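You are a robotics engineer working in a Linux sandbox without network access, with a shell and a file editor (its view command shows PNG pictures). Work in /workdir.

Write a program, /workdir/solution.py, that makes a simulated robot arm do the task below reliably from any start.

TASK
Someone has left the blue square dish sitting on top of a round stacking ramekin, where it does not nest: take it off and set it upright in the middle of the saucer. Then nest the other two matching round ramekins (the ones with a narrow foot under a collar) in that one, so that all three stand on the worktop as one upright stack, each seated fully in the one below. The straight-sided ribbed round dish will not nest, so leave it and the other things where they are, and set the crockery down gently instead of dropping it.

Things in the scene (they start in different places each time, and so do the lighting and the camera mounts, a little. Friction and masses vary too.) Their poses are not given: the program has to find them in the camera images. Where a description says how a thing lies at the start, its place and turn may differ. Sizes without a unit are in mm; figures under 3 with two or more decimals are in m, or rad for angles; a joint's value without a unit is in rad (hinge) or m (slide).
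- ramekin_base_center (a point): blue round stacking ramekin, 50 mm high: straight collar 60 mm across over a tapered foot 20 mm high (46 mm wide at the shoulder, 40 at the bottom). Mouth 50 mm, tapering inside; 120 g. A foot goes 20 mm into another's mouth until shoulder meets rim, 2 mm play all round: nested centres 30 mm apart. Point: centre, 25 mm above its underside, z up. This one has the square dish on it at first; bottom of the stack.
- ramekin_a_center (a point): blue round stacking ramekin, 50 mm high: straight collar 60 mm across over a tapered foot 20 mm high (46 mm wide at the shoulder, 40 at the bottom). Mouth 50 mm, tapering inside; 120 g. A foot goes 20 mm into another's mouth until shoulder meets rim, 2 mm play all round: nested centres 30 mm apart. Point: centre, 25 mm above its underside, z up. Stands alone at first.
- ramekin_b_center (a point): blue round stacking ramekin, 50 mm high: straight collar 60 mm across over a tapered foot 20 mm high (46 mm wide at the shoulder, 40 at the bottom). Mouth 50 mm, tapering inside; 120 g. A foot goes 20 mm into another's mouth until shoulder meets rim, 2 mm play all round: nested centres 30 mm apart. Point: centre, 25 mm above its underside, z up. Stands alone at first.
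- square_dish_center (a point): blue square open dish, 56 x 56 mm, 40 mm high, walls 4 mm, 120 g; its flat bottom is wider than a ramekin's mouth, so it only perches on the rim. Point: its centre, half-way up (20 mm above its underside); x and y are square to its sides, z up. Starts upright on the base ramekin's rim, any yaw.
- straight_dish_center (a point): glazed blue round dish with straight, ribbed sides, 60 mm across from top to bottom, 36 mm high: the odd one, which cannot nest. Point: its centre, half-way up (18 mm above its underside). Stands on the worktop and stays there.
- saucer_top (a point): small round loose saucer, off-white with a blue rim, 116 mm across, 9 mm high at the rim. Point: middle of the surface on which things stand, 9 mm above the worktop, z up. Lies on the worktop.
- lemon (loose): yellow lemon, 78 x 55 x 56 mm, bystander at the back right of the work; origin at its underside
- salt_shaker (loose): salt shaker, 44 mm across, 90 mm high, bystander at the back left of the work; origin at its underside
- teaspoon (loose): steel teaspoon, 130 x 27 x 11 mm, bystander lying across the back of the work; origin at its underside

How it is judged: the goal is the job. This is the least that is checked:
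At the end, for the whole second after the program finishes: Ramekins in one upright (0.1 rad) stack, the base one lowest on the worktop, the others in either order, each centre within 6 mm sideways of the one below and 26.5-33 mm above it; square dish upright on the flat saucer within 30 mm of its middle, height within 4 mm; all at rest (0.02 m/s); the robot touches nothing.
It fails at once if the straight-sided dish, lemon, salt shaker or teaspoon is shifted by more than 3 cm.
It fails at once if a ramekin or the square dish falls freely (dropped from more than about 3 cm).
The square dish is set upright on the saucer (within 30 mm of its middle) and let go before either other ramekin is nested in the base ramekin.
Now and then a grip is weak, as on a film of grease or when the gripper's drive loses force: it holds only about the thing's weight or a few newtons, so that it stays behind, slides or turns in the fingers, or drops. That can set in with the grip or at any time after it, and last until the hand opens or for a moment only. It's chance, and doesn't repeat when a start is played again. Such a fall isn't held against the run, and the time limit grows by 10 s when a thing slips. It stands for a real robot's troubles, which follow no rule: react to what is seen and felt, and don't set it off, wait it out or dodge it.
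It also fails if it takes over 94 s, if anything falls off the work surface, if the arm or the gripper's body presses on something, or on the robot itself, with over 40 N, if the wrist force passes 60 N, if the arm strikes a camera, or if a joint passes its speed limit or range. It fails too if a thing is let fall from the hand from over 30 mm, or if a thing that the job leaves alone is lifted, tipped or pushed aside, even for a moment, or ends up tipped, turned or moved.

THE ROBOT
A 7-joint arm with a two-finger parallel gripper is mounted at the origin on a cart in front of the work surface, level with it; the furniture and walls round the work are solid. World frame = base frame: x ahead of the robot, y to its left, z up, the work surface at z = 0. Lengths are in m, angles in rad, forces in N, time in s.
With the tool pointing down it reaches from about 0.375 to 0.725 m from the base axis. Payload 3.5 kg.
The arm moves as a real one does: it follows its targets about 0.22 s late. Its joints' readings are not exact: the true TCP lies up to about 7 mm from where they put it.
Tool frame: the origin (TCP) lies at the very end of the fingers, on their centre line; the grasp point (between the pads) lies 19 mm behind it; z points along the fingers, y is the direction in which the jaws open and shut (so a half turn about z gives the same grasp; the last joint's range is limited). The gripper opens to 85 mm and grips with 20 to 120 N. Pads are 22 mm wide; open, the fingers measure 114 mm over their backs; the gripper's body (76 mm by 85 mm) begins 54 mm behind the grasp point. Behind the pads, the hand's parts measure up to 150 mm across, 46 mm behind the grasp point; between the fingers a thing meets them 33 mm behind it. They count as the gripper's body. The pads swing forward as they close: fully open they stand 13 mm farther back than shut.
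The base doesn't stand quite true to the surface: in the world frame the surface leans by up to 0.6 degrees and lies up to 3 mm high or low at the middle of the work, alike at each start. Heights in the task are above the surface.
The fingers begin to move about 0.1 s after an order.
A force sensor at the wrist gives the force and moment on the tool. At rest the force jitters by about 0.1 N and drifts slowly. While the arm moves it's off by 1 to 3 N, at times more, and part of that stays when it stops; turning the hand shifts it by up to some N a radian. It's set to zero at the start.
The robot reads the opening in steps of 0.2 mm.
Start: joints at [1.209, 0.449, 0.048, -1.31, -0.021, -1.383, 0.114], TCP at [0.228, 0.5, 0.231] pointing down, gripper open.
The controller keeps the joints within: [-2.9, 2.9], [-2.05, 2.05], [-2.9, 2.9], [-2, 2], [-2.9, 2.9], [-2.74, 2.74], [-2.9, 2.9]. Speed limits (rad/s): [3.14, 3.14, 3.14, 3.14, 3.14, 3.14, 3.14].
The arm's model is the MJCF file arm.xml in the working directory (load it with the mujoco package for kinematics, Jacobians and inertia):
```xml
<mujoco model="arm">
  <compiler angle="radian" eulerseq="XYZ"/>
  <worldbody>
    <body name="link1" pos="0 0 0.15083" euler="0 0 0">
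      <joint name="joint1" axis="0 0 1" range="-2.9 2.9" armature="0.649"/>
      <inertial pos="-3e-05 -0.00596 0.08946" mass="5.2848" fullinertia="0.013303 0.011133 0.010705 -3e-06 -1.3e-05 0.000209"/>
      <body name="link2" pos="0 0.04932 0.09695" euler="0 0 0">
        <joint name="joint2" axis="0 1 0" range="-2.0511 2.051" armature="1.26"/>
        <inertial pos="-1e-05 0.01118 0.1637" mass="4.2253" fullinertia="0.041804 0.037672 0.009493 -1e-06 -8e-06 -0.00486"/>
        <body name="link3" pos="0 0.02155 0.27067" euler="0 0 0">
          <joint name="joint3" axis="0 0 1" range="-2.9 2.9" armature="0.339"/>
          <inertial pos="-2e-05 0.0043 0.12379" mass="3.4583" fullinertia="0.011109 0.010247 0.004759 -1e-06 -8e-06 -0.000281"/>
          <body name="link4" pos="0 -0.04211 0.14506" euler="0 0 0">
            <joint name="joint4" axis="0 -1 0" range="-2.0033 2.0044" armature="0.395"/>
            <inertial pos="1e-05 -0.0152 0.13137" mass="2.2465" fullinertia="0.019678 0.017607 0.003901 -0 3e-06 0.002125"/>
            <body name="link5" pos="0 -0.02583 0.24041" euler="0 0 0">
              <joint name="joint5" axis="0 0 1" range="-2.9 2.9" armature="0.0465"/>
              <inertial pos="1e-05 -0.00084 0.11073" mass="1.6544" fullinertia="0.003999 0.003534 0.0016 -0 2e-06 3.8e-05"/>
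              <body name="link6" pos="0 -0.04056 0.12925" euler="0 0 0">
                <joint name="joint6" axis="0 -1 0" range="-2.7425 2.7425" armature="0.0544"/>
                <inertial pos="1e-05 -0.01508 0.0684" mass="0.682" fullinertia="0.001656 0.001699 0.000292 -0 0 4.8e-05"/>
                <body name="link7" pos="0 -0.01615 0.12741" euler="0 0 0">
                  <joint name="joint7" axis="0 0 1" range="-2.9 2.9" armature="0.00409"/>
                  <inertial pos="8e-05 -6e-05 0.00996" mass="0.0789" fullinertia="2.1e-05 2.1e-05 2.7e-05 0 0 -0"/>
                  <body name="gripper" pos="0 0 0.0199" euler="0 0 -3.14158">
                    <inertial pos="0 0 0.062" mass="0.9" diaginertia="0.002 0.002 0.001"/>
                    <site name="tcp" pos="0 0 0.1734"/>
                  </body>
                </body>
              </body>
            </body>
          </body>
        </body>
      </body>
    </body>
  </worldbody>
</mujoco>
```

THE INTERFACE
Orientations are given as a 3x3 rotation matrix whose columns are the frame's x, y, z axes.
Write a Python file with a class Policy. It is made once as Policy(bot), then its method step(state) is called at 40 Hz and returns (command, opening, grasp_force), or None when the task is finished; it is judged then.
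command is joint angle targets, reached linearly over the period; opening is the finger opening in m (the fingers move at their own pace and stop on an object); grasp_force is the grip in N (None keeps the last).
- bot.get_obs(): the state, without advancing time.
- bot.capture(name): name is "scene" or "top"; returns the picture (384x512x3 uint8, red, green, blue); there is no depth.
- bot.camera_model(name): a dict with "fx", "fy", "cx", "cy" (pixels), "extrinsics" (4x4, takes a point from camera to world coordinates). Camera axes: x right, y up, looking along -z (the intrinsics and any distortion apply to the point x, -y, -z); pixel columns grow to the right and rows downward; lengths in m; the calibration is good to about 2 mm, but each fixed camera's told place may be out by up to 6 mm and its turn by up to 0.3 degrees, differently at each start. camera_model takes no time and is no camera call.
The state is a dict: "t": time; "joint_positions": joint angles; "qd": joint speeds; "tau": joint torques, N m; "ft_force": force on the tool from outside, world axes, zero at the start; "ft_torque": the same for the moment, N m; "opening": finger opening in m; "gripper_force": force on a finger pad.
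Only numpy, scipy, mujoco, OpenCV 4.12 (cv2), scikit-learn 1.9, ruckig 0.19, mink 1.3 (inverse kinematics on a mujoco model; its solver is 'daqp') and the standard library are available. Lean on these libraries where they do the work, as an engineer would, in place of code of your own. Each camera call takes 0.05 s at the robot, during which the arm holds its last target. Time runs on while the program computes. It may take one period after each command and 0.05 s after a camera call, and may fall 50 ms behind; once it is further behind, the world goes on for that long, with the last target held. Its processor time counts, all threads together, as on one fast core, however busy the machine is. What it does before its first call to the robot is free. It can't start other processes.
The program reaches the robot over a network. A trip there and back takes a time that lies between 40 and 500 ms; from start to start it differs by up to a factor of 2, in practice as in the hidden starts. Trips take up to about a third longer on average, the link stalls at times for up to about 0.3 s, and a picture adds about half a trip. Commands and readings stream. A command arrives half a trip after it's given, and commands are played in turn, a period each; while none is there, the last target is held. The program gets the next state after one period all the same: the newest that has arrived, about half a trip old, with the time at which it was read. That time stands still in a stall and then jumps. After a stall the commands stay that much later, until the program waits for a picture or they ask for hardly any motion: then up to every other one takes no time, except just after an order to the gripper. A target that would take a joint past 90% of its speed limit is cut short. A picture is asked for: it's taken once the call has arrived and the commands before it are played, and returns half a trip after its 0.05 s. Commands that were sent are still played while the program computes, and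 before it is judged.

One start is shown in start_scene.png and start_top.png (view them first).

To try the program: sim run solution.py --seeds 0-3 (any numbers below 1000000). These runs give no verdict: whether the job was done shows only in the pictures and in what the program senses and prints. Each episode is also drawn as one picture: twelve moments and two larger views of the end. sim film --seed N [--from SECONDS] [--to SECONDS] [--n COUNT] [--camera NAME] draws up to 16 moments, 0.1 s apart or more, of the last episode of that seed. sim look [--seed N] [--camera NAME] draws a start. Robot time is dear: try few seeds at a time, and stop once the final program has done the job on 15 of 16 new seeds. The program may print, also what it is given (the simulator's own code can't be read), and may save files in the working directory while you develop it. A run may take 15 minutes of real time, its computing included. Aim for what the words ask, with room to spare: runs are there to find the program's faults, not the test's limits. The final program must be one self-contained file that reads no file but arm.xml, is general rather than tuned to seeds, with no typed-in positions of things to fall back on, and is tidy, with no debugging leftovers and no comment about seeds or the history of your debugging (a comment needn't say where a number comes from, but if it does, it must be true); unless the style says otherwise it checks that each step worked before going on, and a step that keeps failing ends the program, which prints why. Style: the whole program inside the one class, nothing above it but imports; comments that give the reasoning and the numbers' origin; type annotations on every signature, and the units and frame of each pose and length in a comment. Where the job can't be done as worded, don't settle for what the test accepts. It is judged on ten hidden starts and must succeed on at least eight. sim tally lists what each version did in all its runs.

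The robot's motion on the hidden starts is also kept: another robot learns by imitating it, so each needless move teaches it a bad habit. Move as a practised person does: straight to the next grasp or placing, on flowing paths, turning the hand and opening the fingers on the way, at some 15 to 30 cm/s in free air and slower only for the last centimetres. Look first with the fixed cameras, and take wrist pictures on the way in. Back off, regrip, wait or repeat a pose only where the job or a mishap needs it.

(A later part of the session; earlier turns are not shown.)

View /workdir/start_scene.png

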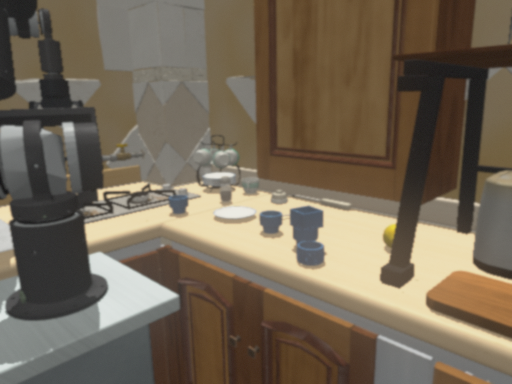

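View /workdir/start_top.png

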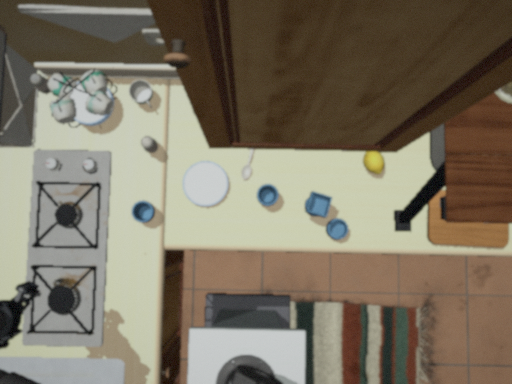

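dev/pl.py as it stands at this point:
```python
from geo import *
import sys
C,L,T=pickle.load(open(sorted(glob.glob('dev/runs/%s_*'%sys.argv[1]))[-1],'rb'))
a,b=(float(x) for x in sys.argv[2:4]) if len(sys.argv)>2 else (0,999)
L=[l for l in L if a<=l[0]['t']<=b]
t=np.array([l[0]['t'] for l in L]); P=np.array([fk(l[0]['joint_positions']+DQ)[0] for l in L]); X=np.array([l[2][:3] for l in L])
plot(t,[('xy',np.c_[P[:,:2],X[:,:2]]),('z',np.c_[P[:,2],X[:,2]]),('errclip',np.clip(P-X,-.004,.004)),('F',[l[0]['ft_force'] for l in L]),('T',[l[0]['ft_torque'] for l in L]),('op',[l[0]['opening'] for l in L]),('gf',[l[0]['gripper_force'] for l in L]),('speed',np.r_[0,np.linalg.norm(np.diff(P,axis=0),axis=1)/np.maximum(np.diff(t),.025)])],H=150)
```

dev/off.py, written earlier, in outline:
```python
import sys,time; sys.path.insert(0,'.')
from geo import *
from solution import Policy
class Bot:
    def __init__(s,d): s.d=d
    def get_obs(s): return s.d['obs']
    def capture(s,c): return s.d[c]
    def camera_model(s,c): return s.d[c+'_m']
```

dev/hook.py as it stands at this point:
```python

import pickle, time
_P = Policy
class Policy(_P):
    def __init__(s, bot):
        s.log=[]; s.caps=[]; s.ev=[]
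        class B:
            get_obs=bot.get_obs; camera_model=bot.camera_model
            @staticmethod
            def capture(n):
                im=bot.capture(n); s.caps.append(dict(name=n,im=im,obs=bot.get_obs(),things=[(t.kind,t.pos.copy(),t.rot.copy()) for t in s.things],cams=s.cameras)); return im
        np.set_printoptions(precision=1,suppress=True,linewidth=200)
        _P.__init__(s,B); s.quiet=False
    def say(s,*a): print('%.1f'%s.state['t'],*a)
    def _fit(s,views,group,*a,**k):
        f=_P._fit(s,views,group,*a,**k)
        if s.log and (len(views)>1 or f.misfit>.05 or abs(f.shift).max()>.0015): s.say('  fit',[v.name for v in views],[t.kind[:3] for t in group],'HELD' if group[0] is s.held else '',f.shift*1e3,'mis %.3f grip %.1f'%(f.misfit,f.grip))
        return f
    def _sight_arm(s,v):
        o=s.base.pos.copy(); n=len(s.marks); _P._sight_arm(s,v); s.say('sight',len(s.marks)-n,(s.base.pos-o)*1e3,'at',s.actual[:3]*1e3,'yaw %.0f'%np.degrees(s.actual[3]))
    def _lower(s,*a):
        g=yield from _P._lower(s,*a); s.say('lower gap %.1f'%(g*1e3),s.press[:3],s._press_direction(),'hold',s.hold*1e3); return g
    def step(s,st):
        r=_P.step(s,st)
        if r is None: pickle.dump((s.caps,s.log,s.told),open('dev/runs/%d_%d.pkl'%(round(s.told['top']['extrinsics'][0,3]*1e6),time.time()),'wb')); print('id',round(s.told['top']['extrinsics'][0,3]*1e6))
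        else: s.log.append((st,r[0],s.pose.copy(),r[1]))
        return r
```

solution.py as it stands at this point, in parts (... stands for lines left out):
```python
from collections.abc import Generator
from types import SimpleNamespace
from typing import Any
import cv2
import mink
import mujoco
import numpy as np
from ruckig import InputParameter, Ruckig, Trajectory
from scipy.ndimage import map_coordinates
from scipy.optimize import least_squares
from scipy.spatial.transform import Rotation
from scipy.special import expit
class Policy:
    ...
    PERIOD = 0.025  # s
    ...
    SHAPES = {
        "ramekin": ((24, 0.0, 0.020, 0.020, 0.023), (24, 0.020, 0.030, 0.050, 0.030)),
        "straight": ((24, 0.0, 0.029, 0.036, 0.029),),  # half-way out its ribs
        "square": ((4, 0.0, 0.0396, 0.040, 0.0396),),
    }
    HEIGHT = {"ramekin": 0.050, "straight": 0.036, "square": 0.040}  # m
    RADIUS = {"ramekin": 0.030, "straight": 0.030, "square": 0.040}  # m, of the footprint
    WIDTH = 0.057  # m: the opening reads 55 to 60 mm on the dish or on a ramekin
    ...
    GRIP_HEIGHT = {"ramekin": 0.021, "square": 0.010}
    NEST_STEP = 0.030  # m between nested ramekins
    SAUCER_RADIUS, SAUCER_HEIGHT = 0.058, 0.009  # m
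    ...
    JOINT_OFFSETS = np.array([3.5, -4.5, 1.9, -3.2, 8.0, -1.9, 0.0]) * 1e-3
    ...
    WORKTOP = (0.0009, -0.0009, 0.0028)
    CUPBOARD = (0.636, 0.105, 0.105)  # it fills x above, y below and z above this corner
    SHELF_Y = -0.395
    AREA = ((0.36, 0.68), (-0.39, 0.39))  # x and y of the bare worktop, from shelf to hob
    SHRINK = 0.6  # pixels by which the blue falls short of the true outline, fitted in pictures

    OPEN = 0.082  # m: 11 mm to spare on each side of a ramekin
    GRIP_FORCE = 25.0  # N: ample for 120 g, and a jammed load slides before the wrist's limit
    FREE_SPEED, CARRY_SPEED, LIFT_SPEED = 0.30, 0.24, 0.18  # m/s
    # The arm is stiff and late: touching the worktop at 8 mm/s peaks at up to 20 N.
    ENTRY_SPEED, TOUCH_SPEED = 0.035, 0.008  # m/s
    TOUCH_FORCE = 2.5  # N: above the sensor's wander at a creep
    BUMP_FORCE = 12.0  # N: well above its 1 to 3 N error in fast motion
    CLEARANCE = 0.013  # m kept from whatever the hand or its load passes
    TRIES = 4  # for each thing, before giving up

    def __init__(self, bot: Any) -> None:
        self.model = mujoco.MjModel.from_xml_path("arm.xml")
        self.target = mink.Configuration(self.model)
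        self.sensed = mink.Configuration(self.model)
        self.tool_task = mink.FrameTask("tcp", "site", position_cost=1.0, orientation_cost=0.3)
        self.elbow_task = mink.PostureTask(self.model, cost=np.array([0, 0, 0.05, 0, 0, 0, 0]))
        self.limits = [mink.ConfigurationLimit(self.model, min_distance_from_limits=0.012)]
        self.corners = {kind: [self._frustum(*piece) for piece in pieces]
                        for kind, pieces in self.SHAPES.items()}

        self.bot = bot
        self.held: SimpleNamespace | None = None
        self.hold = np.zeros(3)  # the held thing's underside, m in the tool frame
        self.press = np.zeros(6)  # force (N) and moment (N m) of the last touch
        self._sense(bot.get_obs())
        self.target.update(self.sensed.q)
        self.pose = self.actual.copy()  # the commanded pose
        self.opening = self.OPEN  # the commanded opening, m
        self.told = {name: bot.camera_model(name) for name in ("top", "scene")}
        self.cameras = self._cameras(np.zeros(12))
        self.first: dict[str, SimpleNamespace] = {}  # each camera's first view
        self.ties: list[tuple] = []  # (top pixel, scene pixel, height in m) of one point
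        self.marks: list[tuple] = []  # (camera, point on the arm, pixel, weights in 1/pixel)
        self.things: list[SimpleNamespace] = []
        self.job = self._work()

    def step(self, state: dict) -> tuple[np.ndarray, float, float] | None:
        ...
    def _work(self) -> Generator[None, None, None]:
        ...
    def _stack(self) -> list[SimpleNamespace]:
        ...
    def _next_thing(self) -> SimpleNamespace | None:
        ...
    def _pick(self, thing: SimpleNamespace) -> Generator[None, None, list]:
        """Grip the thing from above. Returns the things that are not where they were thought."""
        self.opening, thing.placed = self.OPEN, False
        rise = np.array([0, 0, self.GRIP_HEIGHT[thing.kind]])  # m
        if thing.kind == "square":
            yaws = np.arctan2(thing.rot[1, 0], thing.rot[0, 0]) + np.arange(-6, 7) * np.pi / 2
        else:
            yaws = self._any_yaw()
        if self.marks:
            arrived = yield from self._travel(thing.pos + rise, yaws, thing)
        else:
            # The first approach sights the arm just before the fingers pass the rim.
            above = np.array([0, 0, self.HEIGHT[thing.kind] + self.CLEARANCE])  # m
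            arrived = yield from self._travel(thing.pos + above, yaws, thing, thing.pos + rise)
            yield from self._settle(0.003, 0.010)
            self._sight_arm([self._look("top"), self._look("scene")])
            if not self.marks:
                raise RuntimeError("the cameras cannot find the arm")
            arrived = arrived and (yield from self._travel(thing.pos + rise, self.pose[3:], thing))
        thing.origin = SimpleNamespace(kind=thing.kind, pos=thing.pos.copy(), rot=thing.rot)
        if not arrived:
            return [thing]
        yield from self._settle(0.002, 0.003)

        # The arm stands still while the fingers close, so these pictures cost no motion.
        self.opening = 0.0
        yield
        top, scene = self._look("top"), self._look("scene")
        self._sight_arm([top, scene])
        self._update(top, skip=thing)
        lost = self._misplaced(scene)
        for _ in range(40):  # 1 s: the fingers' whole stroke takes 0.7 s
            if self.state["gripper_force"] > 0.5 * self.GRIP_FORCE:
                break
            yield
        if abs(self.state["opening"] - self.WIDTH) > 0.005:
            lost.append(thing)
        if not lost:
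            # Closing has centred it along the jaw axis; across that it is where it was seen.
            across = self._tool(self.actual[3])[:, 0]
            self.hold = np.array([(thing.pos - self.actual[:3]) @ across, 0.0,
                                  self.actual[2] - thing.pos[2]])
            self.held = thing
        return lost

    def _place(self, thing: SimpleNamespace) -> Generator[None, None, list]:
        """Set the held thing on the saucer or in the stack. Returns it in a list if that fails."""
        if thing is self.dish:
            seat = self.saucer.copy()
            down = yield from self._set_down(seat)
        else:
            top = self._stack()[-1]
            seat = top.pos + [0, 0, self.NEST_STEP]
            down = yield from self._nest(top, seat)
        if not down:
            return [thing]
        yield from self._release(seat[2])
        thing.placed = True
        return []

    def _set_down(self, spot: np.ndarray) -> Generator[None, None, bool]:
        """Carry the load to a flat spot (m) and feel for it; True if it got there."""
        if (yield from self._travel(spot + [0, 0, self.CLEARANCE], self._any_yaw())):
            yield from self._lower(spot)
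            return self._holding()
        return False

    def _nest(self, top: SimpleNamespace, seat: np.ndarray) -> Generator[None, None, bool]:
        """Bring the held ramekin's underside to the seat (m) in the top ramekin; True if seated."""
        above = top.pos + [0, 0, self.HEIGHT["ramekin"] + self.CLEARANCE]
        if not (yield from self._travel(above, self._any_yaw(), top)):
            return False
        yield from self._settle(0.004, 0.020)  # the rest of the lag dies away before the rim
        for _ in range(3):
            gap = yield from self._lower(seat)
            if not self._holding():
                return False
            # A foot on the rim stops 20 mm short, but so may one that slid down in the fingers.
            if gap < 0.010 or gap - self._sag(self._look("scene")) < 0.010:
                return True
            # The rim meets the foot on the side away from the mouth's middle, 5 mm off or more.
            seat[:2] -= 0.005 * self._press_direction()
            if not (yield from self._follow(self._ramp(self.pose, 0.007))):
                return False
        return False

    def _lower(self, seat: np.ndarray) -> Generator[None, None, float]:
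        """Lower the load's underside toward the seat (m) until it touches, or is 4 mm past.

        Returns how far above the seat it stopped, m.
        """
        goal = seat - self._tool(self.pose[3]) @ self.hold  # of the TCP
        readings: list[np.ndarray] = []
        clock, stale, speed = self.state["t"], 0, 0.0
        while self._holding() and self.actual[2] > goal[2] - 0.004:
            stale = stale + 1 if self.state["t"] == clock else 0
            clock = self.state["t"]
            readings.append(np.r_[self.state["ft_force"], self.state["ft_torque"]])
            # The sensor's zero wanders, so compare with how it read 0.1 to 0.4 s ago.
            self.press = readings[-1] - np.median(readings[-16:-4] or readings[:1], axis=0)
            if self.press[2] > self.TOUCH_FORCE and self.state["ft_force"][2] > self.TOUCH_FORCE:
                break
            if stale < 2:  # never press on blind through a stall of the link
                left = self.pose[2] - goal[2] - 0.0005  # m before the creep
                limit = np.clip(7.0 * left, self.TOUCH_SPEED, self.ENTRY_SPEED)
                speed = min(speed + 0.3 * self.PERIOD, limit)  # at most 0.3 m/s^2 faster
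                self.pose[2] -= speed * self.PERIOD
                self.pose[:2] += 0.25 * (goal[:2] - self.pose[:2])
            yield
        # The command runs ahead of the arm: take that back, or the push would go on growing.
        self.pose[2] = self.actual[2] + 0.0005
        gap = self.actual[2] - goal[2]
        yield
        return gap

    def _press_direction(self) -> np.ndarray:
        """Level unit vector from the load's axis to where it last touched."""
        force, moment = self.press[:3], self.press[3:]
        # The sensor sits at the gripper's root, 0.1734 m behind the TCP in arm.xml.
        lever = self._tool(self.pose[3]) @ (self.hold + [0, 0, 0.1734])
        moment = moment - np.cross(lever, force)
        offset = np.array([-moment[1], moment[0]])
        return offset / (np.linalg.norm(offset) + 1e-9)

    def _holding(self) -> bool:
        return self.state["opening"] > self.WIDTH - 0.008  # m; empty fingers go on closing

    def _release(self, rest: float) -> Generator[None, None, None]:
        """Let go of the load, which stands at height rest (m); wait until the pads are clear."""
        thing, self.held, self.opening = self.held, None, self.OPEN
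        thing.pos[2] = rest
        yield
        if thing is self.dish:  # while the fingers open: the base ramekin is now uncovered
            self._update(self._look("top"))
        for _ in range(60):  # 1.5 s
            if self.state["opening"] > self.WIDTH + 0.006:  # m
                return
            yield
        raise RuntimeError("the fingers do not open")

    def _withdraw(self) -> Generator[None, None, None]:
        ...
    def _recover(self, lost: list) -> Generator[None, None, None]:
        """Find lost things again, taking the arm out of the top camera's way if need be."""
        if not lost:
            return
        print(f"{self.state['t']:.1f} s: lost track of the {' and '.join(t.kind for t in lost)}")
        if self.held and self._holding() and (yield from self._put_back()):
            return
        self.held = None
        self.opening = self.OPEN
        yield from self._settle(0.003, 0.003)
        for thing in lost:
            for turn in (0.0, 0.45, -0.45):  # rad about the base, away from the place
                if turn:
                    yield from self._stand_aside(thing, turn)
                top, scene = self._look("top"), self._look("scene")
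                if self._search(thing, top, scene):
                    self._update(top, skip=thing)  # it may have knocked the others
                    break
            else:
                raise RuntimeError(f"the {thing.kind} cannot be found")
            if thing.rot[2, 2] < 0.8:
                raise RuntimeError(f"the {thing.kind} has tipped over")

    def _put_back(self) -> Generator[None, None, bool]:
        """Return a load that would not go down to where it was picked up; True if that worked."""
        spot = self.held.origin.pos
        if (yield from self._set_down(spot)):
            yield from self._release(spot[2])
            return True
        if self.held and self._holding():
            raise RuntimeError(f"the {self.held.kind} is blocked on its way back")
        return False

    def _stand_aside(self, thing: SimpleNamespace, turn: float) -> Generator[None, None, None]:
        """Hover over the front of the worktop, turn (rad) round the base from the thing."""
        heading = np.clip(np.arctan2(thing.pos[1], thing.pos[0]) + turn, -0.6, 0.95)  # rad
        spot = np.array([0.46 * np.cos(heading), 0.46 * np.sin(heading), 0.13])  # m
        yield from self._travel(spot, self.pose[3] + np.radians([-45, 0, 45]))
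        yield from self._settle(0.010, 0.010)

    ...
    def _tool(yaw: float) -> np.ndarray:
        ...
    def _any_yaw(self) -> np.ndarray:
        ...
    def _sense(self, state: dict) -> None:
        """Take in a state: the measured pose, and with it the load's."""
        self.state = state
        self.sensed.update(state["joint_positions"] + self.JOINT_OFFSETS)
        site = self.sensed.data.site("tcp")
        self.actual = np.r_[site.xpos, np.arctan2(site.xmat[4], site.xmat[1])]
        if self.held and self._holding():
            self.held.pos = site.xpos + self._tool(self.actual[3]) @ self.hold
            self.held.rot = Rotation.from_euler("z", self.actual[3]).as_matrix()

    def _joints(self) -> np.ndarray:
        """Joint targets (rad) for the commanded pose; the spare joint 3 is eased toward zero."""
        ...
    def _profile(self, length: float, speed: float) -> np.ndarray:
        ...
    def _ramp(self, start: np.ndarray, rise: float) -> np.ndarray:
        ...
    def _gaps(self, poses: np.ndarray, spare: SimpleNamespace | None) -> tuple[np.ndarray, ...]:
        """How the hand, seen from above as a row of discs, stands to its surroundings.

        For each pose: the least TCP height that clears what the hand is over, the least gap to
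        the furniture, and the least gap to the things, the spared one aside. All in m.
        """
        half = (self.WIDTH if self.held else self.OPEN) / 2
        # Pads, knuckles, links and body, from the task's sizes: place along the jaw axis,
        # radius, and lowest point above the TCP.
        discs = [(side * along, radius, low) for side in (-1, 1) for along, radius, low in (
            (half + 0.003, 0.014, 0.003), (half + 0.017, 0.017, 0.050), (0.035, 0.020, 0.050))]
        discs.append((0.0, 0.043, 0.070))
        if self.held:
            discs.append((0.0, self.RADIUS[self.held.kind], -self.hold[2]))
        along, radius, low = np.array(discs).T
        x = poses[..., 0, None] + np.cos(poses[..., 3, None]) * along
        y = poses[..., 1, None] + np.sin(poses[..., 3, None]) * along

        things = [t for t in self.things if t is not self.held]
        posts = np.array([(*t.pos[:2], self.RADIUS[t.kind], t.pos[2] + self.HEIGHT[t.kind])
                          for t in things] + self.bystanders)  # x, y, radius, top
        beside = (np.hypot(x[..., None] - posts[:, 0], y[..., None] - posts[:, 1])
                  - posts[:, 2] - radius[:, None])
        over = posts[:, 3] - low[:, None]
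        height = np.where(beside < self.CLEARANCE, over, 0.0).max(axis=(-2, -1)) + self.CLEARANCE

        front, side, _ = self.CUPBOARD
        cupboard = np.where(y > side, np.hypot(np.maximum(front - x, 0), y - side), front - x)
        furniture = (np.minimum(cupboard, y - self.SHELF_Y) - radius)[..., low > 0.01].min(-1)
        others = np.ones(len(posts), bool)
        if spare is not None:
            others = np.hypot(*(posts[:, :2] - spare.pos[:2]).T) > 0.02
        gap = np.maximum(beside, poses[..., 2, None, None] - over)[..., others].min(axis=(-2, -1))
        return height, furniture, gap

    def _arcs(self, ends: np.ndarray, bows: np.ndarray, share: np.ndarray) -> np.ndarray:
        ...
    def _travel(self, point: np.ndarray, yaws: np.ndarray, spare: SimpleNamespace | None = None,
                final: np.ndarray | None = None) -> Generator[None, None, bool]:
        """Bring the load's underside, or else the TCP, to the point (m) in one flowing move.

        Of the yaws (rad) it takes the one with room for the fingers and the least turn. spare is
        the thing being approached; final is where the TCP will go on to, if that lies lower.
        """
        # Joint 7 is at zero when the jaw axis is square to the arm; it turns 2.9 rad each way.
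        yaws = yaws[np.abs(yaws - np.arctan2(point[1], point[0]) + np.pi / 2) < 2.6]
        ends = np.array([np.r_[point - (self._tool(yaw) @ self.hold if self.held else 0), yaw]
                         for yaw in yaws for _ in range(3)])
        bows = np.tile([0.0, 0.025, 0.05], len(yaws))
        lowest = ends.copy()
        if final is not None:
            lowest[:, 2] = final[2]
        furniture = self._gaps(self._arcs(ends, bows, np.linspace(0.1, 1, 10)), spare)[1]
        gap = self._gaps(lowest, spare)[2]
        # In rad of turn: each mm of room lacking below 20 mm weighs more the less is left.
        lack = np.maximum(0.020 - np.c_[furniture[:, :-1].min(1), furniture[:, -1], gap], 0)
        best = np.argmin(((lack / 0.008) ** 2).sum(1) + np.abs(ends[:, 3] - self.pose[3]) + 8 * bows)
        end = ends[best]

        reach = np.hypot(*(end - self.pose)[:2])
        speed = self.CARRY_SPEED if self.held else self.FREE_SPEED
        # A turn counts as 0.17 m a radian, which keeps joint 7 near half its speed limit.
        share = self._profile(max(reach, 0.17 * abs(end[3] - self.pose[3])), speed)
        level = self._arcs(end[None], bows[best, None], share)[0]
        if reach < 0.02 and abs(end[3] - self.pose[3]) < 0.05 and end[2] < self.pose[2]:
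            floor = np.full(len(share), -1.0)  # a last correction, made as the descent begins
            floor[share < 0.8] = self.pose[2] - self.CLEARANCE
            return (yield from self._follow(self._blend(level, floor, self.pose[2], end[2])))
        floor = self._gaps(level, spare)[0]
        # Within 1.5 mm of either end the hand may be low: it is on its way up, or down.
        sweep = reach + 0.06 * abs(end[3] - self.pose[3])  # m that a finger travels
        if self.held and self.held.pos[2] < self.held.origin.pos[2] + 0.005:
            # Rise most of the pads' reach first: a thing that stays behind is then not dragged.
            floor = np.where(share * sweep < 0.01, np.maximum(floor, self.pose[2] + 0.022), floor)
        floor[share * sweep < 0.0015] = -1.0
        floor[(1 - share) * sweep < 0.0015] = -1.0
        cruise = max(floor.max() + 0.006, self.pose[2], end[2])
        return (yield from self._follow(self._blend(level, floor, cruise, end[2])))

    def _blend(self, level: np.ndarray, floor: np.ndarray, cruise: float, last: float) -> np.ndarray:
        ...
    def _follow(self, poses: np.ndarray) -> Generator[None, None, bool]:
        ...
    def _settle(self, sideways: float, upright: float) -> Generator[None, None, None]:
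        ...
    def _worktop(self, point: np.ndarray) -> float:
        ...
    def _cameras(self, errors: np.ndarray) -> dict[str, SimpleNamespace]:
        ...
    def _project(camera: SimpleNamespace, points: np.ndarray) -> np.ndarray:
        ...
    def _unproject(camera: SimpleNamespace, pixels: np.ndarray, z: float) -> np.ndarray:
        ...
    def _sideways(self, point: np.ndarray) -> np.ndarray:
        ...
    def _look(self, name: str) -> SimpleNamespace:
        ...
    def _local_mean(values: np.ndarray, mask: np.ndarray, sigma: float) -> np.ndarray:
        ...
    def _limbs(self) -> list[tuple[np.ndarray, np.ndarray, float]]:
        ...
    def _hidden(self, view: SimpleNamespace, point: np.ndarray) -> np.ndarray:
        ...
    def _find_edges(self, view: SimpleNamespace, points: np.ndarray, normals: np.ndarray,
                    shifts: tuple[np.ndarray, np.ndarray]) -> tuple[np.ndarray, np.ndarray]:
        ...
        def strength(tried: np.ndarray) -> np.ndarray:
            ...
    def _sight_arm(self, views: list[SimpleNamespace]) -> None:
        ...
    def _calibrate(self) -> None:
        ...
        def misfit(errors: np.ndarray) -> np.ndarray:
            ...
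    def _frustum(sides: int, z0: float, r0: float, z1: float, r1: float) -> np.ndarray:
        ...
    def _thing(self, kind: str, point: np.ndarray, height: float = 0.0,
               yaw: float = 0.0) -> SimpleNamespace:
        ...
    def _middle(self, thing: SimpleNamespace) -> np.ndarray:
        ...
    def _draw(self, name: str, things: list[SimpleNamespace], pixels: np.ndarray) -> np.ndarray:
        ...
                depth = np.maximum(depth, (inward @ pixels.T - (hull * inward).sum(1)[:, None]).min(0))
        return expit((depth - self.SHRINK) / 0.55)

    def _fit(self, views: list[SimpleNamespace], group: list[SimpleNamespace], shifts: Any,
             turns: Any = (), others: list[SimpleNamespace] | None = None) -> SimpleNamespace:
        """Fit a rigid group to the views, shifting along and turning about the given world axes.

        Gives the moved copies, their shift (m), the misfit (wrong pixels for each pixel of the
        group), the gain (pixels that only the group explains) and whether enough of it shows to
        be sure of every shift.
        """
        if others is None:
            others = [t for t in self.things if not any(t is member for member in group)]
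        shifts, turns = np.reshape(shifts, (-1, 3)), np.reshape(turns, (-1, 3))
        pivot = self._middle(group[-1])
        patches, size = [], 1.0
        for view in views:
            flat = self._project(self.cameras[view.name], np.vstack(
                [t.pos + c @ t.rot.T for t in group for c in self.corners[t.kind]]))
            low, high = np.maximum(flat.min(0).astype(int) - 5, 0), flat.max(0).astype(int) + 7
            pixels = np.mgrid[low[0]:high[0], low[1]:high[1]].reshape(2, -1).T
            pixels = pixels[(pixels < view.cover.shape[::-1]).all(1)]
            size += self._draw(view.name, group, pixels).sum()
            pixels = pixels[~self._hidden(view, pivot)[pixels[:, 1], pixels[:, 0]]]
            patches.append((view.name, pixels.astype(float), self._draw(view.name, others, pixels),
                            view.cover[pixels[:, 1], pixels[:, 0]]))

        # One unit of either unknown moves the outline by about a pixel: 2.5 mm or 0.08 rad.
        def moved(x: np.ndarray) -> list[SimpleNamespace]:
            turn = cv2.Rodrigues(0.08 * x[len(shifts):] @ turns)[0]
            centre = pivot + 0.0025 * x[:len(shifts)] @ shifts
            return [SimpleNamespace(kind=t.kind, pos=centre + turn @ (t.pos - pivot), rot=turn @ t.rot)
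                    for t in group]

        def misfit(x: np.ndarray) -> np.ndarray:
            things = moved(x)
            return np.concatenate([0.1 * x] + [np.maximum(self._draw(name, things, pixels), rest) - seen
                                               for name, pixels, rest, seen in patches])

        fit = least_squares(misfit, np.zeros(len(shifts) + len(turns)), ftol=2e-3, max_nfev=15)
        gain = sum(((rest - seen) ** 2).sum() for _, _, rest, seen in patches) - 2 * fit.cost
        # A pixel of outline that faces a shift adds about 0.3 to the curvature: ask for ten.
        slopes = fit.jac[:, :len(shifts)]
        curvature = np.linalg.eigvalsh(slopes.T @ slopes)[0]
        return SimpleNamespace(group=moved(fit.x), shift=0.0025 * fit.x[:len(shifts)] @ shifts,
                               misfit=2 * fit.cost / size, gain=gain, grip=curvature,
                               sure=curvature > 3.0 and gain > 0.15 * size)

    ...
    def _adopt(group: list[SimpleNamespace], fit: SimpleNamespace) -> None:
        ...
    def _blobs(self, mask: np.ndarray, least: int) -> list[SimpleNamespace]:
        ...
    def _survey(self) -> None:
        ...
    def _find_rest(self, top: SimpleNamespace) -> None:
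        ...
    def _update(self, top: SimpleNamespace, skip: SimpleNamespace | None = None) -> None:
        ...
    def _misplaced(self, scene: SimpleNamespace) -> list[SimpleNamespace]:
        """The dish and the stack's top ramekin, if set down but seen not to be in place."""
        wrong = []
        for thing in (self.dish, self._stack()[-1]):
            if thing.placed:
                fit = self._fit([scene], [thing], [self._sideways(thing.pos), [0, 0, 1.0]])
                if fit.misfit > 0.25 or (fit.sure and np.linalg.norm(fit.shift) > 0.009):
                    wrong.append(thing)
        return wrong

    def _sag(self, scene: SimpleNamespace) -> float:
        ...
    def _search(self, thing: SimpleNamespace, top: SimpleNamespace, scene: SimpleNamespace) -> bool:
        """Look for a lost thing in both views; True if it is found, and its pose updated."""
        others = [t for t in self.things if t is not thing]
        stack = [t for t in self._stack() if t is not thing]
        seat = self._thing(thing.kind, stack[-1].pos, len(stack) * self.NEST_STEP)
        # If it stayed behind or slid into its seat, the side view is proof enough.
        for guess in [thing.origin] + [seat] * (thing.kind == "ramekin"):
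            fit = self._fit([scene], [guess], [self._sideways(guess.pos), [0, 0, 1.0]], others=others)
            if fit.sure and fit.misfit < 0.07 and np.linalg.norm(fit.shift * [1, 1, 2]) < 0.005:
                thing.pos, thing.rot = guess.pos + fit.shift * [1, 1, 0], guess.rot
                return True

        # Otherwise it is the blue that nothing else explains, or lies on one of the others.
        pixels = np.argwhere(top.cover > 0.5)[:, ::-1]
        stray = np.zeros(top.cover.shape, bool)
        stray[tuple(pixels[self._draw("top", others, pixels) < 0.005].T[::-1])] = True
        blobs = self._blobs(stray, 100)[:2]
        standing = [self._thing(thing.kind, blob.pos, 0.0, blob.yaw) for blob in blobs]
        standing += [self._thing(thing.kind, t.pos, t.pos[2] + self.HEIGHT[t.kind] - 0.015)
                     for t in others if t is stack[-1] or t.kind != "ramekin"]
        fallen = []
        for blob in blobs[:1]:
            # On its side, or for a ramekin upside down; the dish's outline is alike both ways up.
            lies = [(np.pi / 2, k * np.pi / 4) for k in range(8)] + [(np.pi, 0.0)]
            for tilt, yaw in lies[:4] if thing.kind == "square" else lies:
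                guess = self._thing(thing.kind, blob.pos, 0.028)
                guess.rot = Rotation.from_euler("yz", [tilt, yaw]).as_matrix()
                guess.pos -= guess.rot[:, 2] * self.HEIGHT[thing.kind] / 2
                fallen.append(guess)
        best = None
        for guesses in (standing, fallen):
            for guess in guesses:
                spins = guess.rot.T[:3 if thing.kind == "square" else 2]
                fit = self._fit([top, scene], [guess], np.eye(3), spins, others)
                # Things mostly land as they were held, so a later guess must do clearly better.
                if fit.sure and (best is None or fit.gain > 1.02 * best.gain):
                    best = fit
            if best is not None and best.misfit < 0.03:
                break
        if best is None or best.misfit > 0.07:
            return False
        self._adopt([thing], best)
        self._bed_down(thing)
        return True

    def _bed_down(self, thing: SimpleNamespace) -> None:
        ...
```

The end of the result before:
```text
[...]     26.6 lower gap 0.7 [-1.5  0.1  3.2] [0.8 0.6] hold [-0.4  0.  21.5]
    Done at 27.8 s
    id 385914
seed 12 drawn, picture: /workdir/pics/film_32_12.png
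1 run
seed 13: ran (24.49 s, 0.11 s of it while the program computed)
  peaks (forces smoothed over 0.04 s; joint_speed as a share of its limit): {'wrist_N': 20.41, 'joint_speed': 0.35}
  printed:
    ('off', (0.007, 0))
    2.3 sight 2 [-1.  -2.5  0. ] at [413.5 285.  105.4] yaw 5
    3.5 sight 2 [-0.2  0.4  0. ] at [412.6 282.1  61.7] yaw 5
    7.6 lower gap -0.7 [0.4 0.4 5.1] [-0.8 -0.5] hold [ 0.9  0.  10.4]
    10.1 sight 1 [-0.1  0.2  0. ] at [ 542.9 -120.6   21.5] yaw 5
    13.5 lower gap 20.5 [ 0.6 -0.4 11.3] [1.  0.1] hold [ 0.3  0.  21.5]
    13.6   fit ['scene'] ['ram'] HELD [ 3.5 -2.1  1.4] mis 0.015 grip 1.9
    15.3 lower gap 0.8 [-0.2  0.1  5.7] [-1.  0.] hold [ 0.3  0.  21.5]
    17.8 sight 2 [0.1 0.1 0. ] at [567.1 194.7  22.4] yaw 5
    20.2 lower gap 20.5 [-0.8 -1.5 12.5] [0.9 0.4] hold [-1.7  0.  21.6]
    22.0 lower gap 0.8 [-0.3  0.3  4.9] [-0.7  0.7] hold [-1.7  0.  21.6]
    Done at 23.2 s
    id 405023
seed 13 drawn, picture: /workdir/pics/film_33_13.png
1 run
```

```bash
cd /workdir; sim film --seed 10 --from 10 --to 15 --n 16; python dev/pl.py 393938 8 21
```

View /workdir/pics/film_31_10.png

View /workdir/dev/m.png

```text
picture: /workdir/pics/part_0_10.png
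```

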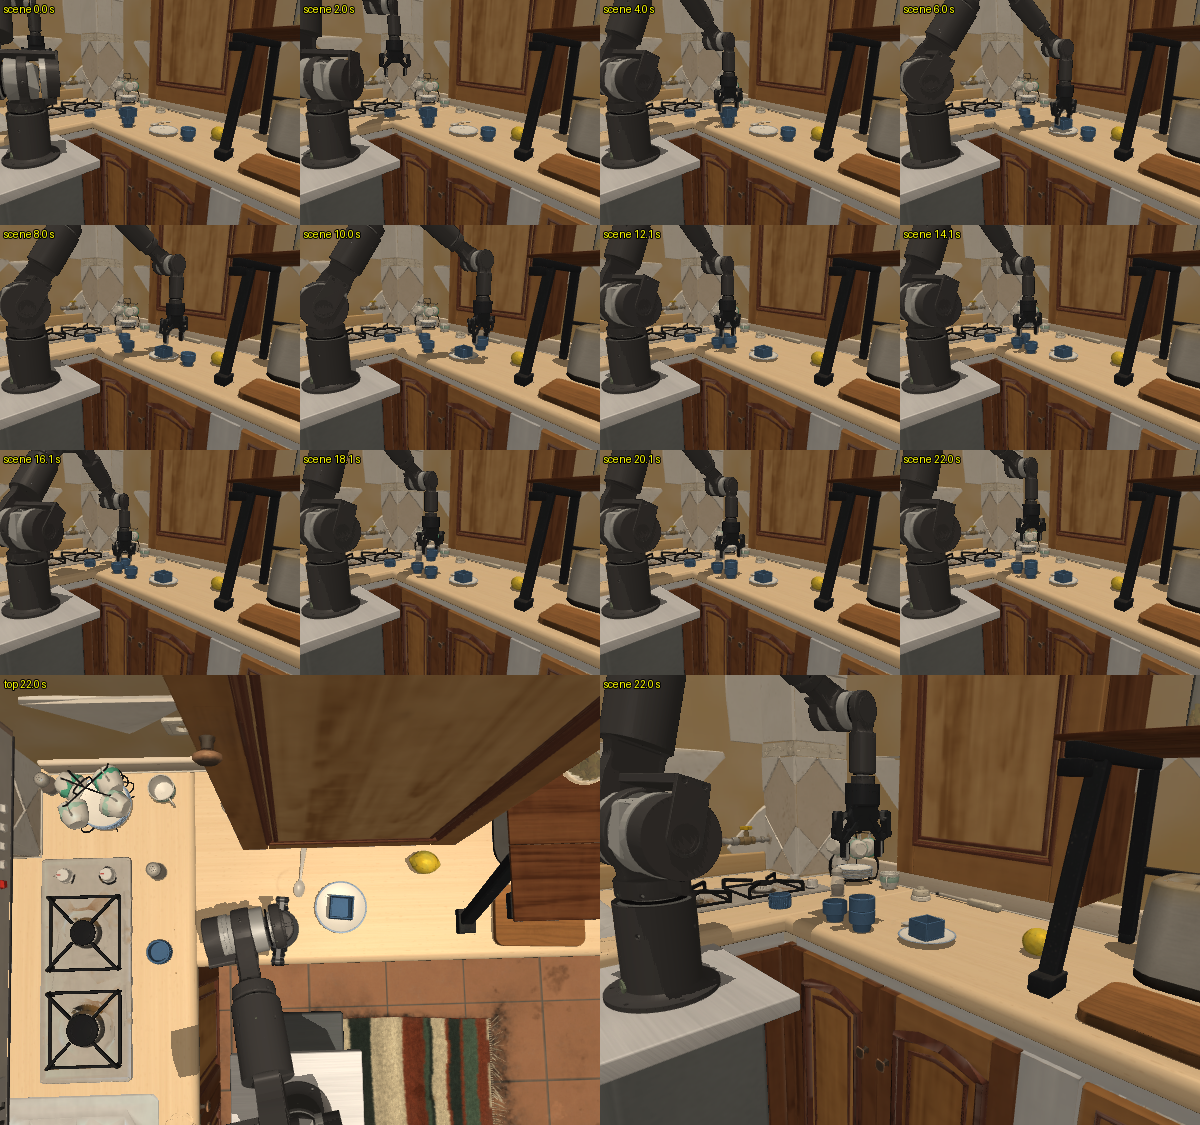

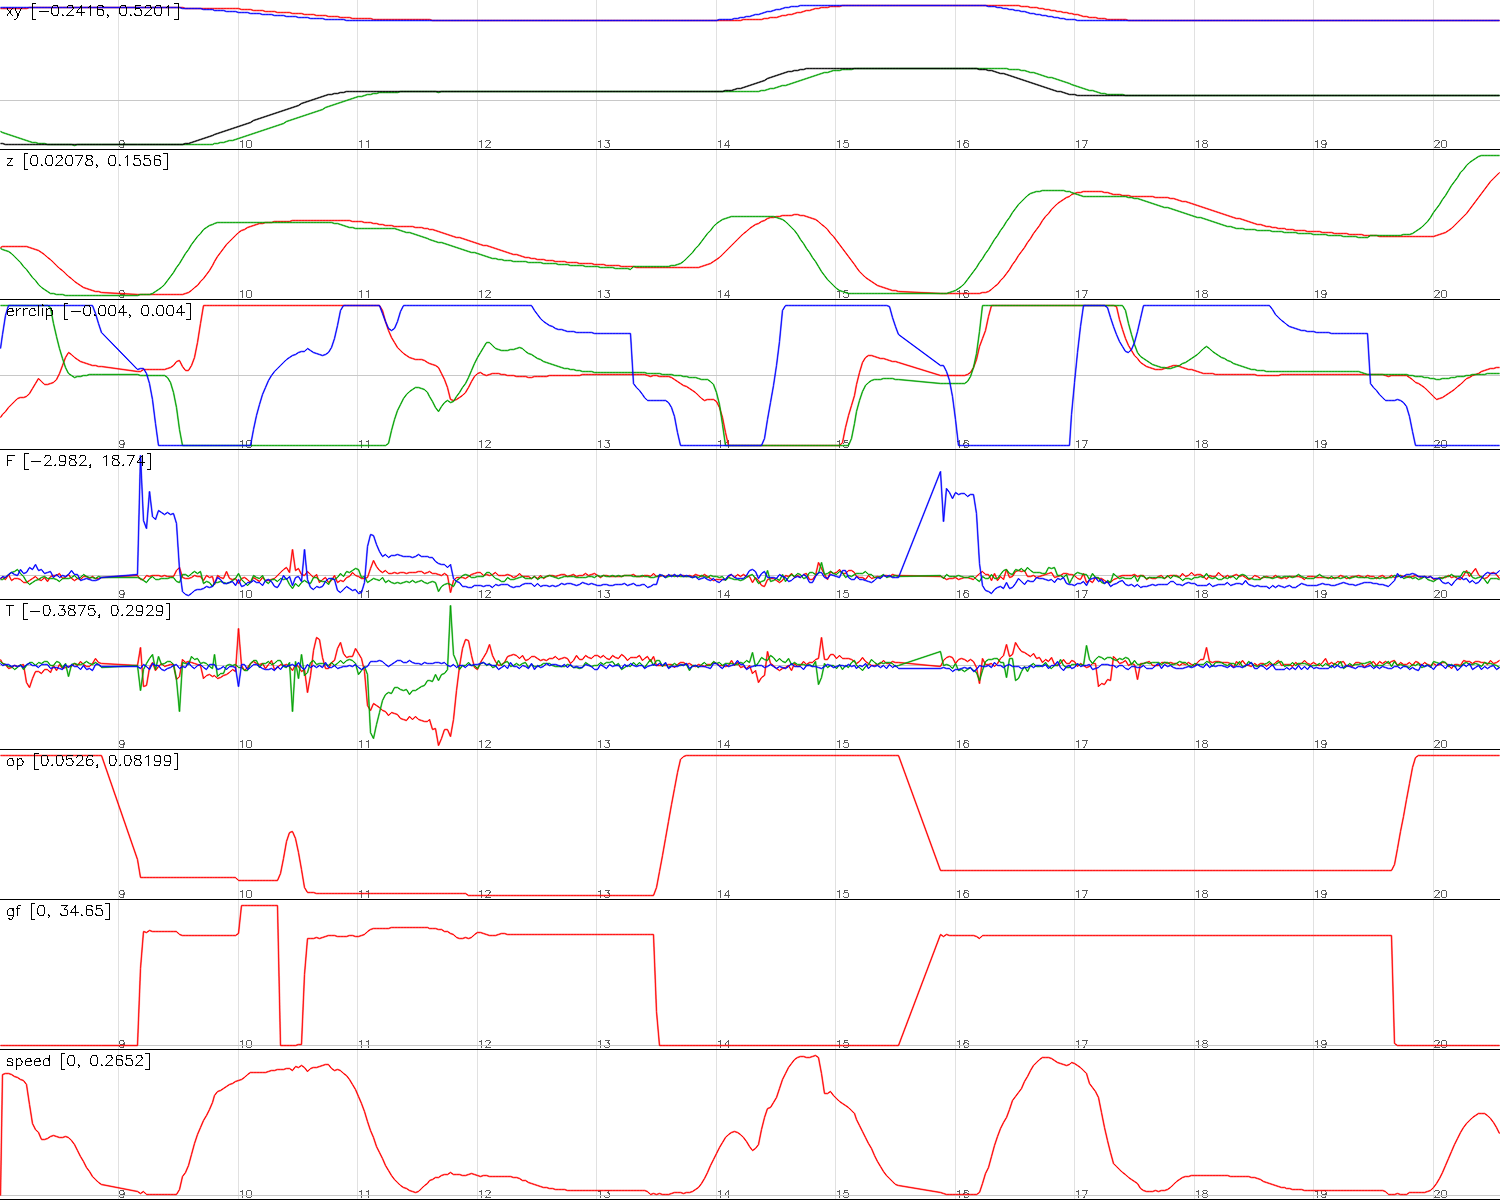

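```bash
cd /workdir; python - <<'E'
s=open('solution.py').read()
def rep(a,b,new):
    global s
    i=s.index(a); j=s.index(b,i) if b else len(s); s=s[:i]+new+s[j:]
def sub(a,b):
    global s
    assert a in s,a; s=s.replace(a,b)
rep('    def _place(','    def _press_direction','''    def _place(self, thing: SimpleNamespace) -> Generator[None, None, list]:
        """Set the held thing on the saucer or in the stack. Returns it in a list if that fails."""
        gap = yield from (self._set_down(self.saucer) if thing is self.dish else self._nest())
        if gap is None:
            return [thing]
        yield from self._release()
        thing.placed = True
        # Support that came too late was not the seat; a look will say where it stands.
        return [thing] if gap < -0.004 else []

    def _set_down(self, spot: np.ndarray) -> Generator[None, None, float | None]:
        """Carry the load to a flat spot (m) and feel for it.

        Returns how far above the spot it found support (m), or None if it found none.
        """
        if not (yield from self._travel(spot + [0, 0, self.CLEARANCE], self._any_yaw())):
            return None
        gap = yield from self._lower(spot)
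        if gap is not None:
            self.hold[2] += max(gap, 0.0)  # early contact: it had slid down in the fingers
        return gap

    def _nest(self) -> Generator[None, None, float | None]:
        """Carry the held ramekin to the stack and feel for its seat; returns as _set_down does."""
        top = self._stack()[-1]
        seat = top.pos + [0, 0, self.NEST_STEP]
        above = top.pos + [0, 0, self.HEIGHT["ramekin"] + self.CLEARANCE]
        if not (yield from self._travel(above, self._any_yaw(), top)):
            return None
        yield from self._settle(0.004, 0.030)  # the rest of the lag dies away before the rim
        for _ in range(3):
            gap = yield from self._lower(seat)
            if gap is None:
                return None
            # A foot on the rim stops 20 mm short, but so may one that slid down in the fingers.
            if gap > 0.010:
                gap -= self._sag(self._look("scene"))
            if gap <= 0.010:
                self.hold[2] += max(gap, 0.0)
                return gap
            # The rim meets the foot on the side away from the mouth's middle, 5 mm off or more.
            seat[:2] -= 0.005 * self._press_direction()
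            if not (yield from self._follow(self._ramp(self.pose, 0.007))):
                return None
        return None

    def _lower(self, seat: np.ndarray) -> Generator[None, None, float | None]:
        """Lower the load's underside toward the seat (m), and past it if need be, until it touches.

        Returns how far above the seat that was (m), or None if the load is gone.
        """
        goal = seat - self._tool(self.pose[3]) @ self.hold  # of the TCP
        # With the load this far into the worktop, it must be sliding up in a weak grip.
        deepest = self._worktop(seat) + self.hold[2] - 0.005
        readings: list[np.ndarray] = []
        clock, stale, speed = self.state["t"], 0, 0.0
        while self._holding() and self.actual[2] > max(deepest, self._worktop(seat) + 0.003):
            stale = stale + 1 if self.state["t"] == clock else 0
            clock = self.state["t"]
            readings.append(np.r_[self.state["ft_force"], self.state["ft_torque"]])
            # The sensor's zero wanders, so the touch is taken against 0.1 to 0.4 s before.
            self.press = readings[-1] - np.median(readings[-16:-4] or readings[:1], axis=0)
            if self.state["ft_force"][2] > self.tare + self.TOUCH_FORCE:
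                break
            if stale < 2:  # never press on blind through a stall of the link
                left = self.pose[2] - goal[2]  # m; the command ends 3 mm below a touch
                limit = np.clip(max(7.0 * (left - 0.0005), -2.0 * (left + 0.003)),
                                self.TOUCH_SPEED, self.ENTRY_SPEED if left > 0 else 0.02)
                speed = min(speed + 0.3 * self.PERIOD, limit)  # at most 0.3 m/s^2 faster
                self.pose[2] -= speed * self.PERIOD
                self.pose[:2] += 0.25 * (goal[:2] - self.pose[:2])
            yield
        # The command runs ahead of the arm: take that back, or the push would go on growing.
        self.pose[2] = self.actual[2] + 0.0005
        return self.actual[2] - goal[2] if self._holding() else None

''')
rep('    def _release','        if thing is self.dish:  # while','''    def _release(self) -> Generator[None, None, None]:
        """Let go of the load, and wait only until the pads are clear of it."""
        self._sense(self.state)
        thing, self.held, self.opening = self.held, None, self.OPEN
        yield
''')
rep('        spot = self.held.origin.pos','        if self.held and self._holding():\n            raise','''        if (yield from self._set_down(self.held.origin.pos)) is not None:
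            yield from self._release()
            return True
''')
# after a put-back the thing is searched for too, since it may have sat askew in the hand
sub('''        if self.held and self._holding() and (yield from self._put_back()):
            return
''','''        if self.held and self._holding():
            # It would not go down, so it may sit askew: put it back, to grip it afresh.
            if (yield from self._set_down(self.held.origin.pos)) is not None:
                yield from self._release()
            elif self.held and self._holding():
                raise RuntimeError(f"the {self.held.kind} is blocked on its way back")
''')
rep('    def _put_back','    def _stand_aside','')
sub('''        self.opening = 0.0
''','''        self.opening, self.tare = 0.0, self.state["ft_force"][2]
''')
sub('''        self.press = np.zeros(6)''','''        self.tare = 0.0  # N: the upward force that the empty hand last read
        self.press = np.zeros(6)''')
sub("TOUCH_FORCE = 2.5  # N: above the sensor's wander at a creep","TOUCH_FORCE = 2.0  # N over the empty hand's reading; a hanging load reads 1.2 N under it")
sub("self.RADIUS[self.held.kind], -self.hold[2]))","self.RADIUS[self.held.kind], -self.hold[2] - self.SAG))")
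sub("    TRIES = 4","    SAG = 0.008  # m more under a load, which may have slid down in the fingers unnoticed\n    TRIES = 4")
sub('''        floor[share * sweep < 0.0015] = -1.0
        floor[(1 - share) * sweep < 0.0015] = -1.0
''','''        floor[np.minimum(share, 1 - share) * sweep < 0.0015] = -1.0
''')
sub('''        # Within 1.5 mm of either end the hand may be low: it is on its way up, or down.
''','')
sub('''        floor[np.minimum(share''','''        # Within 1.5 mm of either end the hand may be low: it is on its way up, or down.
        floor[np.minimum(share''')
sub("if fit.misfit > 0.25 or (fit.sure and np.linalg.norm(fit.shift) > 0.009):","""# Wrong if it fits nowhere near, or fits much better somewhere else.
                if fit.misfit > 0.25 or (np.linalg.norm(fit.shift) > 0.009
                                         and fit.start - fit.misfit > 0.08):""")
sub('''        fit = least_squares(misfit, np.zeros(len(shifts) + len(turns)), ftol=2e-3, max_nfev=15)
''','''        unmoved = np.zeros(len(shifts) + len(turns))
        fit = least_squares(misfit, unmoved, ftol=2e-3, max_nfev=15)
''')
sub("misfit=2 * fit.cost / size, gain=gain, grip=curvature,\n                               sure","start=(misfit(unmoved) ** 2).sum() / size, misfit=2 * fit.cost / size,\n                               gain=gain, sure")
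sub('''the misfit (wrong pixels for each pixel of the
        group), the gain (pixels that only the group explains) and whether enough of it shows to
        be sure of every shift.''','''the misfit at the start and at the end (wrong
        pixels for each pixel of the group), the gain (pixels that only the group explains) and
        whether enough of it shows to be sure of every shift.''')
sub("for blob in blobs[:1]:","for blob in self._blobs(stray, 300)[:1]:  # only if nearly all of it shows")
open('solution.py','w').write(s)
E
sed -i "s/' grip %.1f'//; s/'mis %.3f grip %.1f'%(f.misfit,f.grip)/'mis %.3f %.3f'%(f.start,f.misfit),f.sure/; s/'lower gap %.1f'%(g\*1e3)/'lower gap',g and round(g*1e3,1)/" dev/hook.py
cat > dev/t13.py <<'E'
from off import *
np.set_printoptions(precision=0,suppress=True,linewidth=220)
for d in caps():
    p=Policy(Bot(d)); p._survey(); o=[]
    for t in p.things[2:]:
        g=[p._fit([p.first['top']],[p._thing(k,t.pos)],np.eye(3)[:2],others=[]).gain for k in('ramekin','straight')]; o.append((t.kind[:3],round(g[0]-g[1],1)))
    print(sorted(o,key=lambda x:x[0]))
E
python dev/t13.py | sed 's/np.float64//g'
```

```text
[('ram', (2.5)), ('ram', (5.6)), ('str', (-2.8))]
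[('ram', (0.9)), ('ram', (8.5)), ('str', (-2.3))]
[('ram', (2.6)), ('ram', (2.6)), ('str', (-6.6))]
[('ram', (2.0)), ('ram', (0.5)), ('str', (-7.1))]
[('ram', (2.4)), ('ram', (1.8)), ('str', (-4.8))]
[('ram', (6.7)), ('ram', (5.5)), ('str', (-3.5))]
[('ram', (7.1)), ('ram', (5.4)), ('str', (-2.9))]
[('ram', (1.6)), ('ram', (1.3)), ('str', (-3.9))]
[('ram', (3.2)), ('ram', (5.6)), ('str', (-5.6))]
[('ram', (3.6)), ('ram', (6.4)), ('str', (-3.1))]
[('ram', (2.7)), ('ram', (3.4)), ('str', (-5.7))]
[('ram', (1.4)), ('ram', (5.4)), ('str', (-4.0))]
[('ram', (2.2)), ('ram', (4.7)), ('str', (-4.0))]
[('ram', (7.6)), ('ram', (3.7)), ('str', (-1.0))]
```

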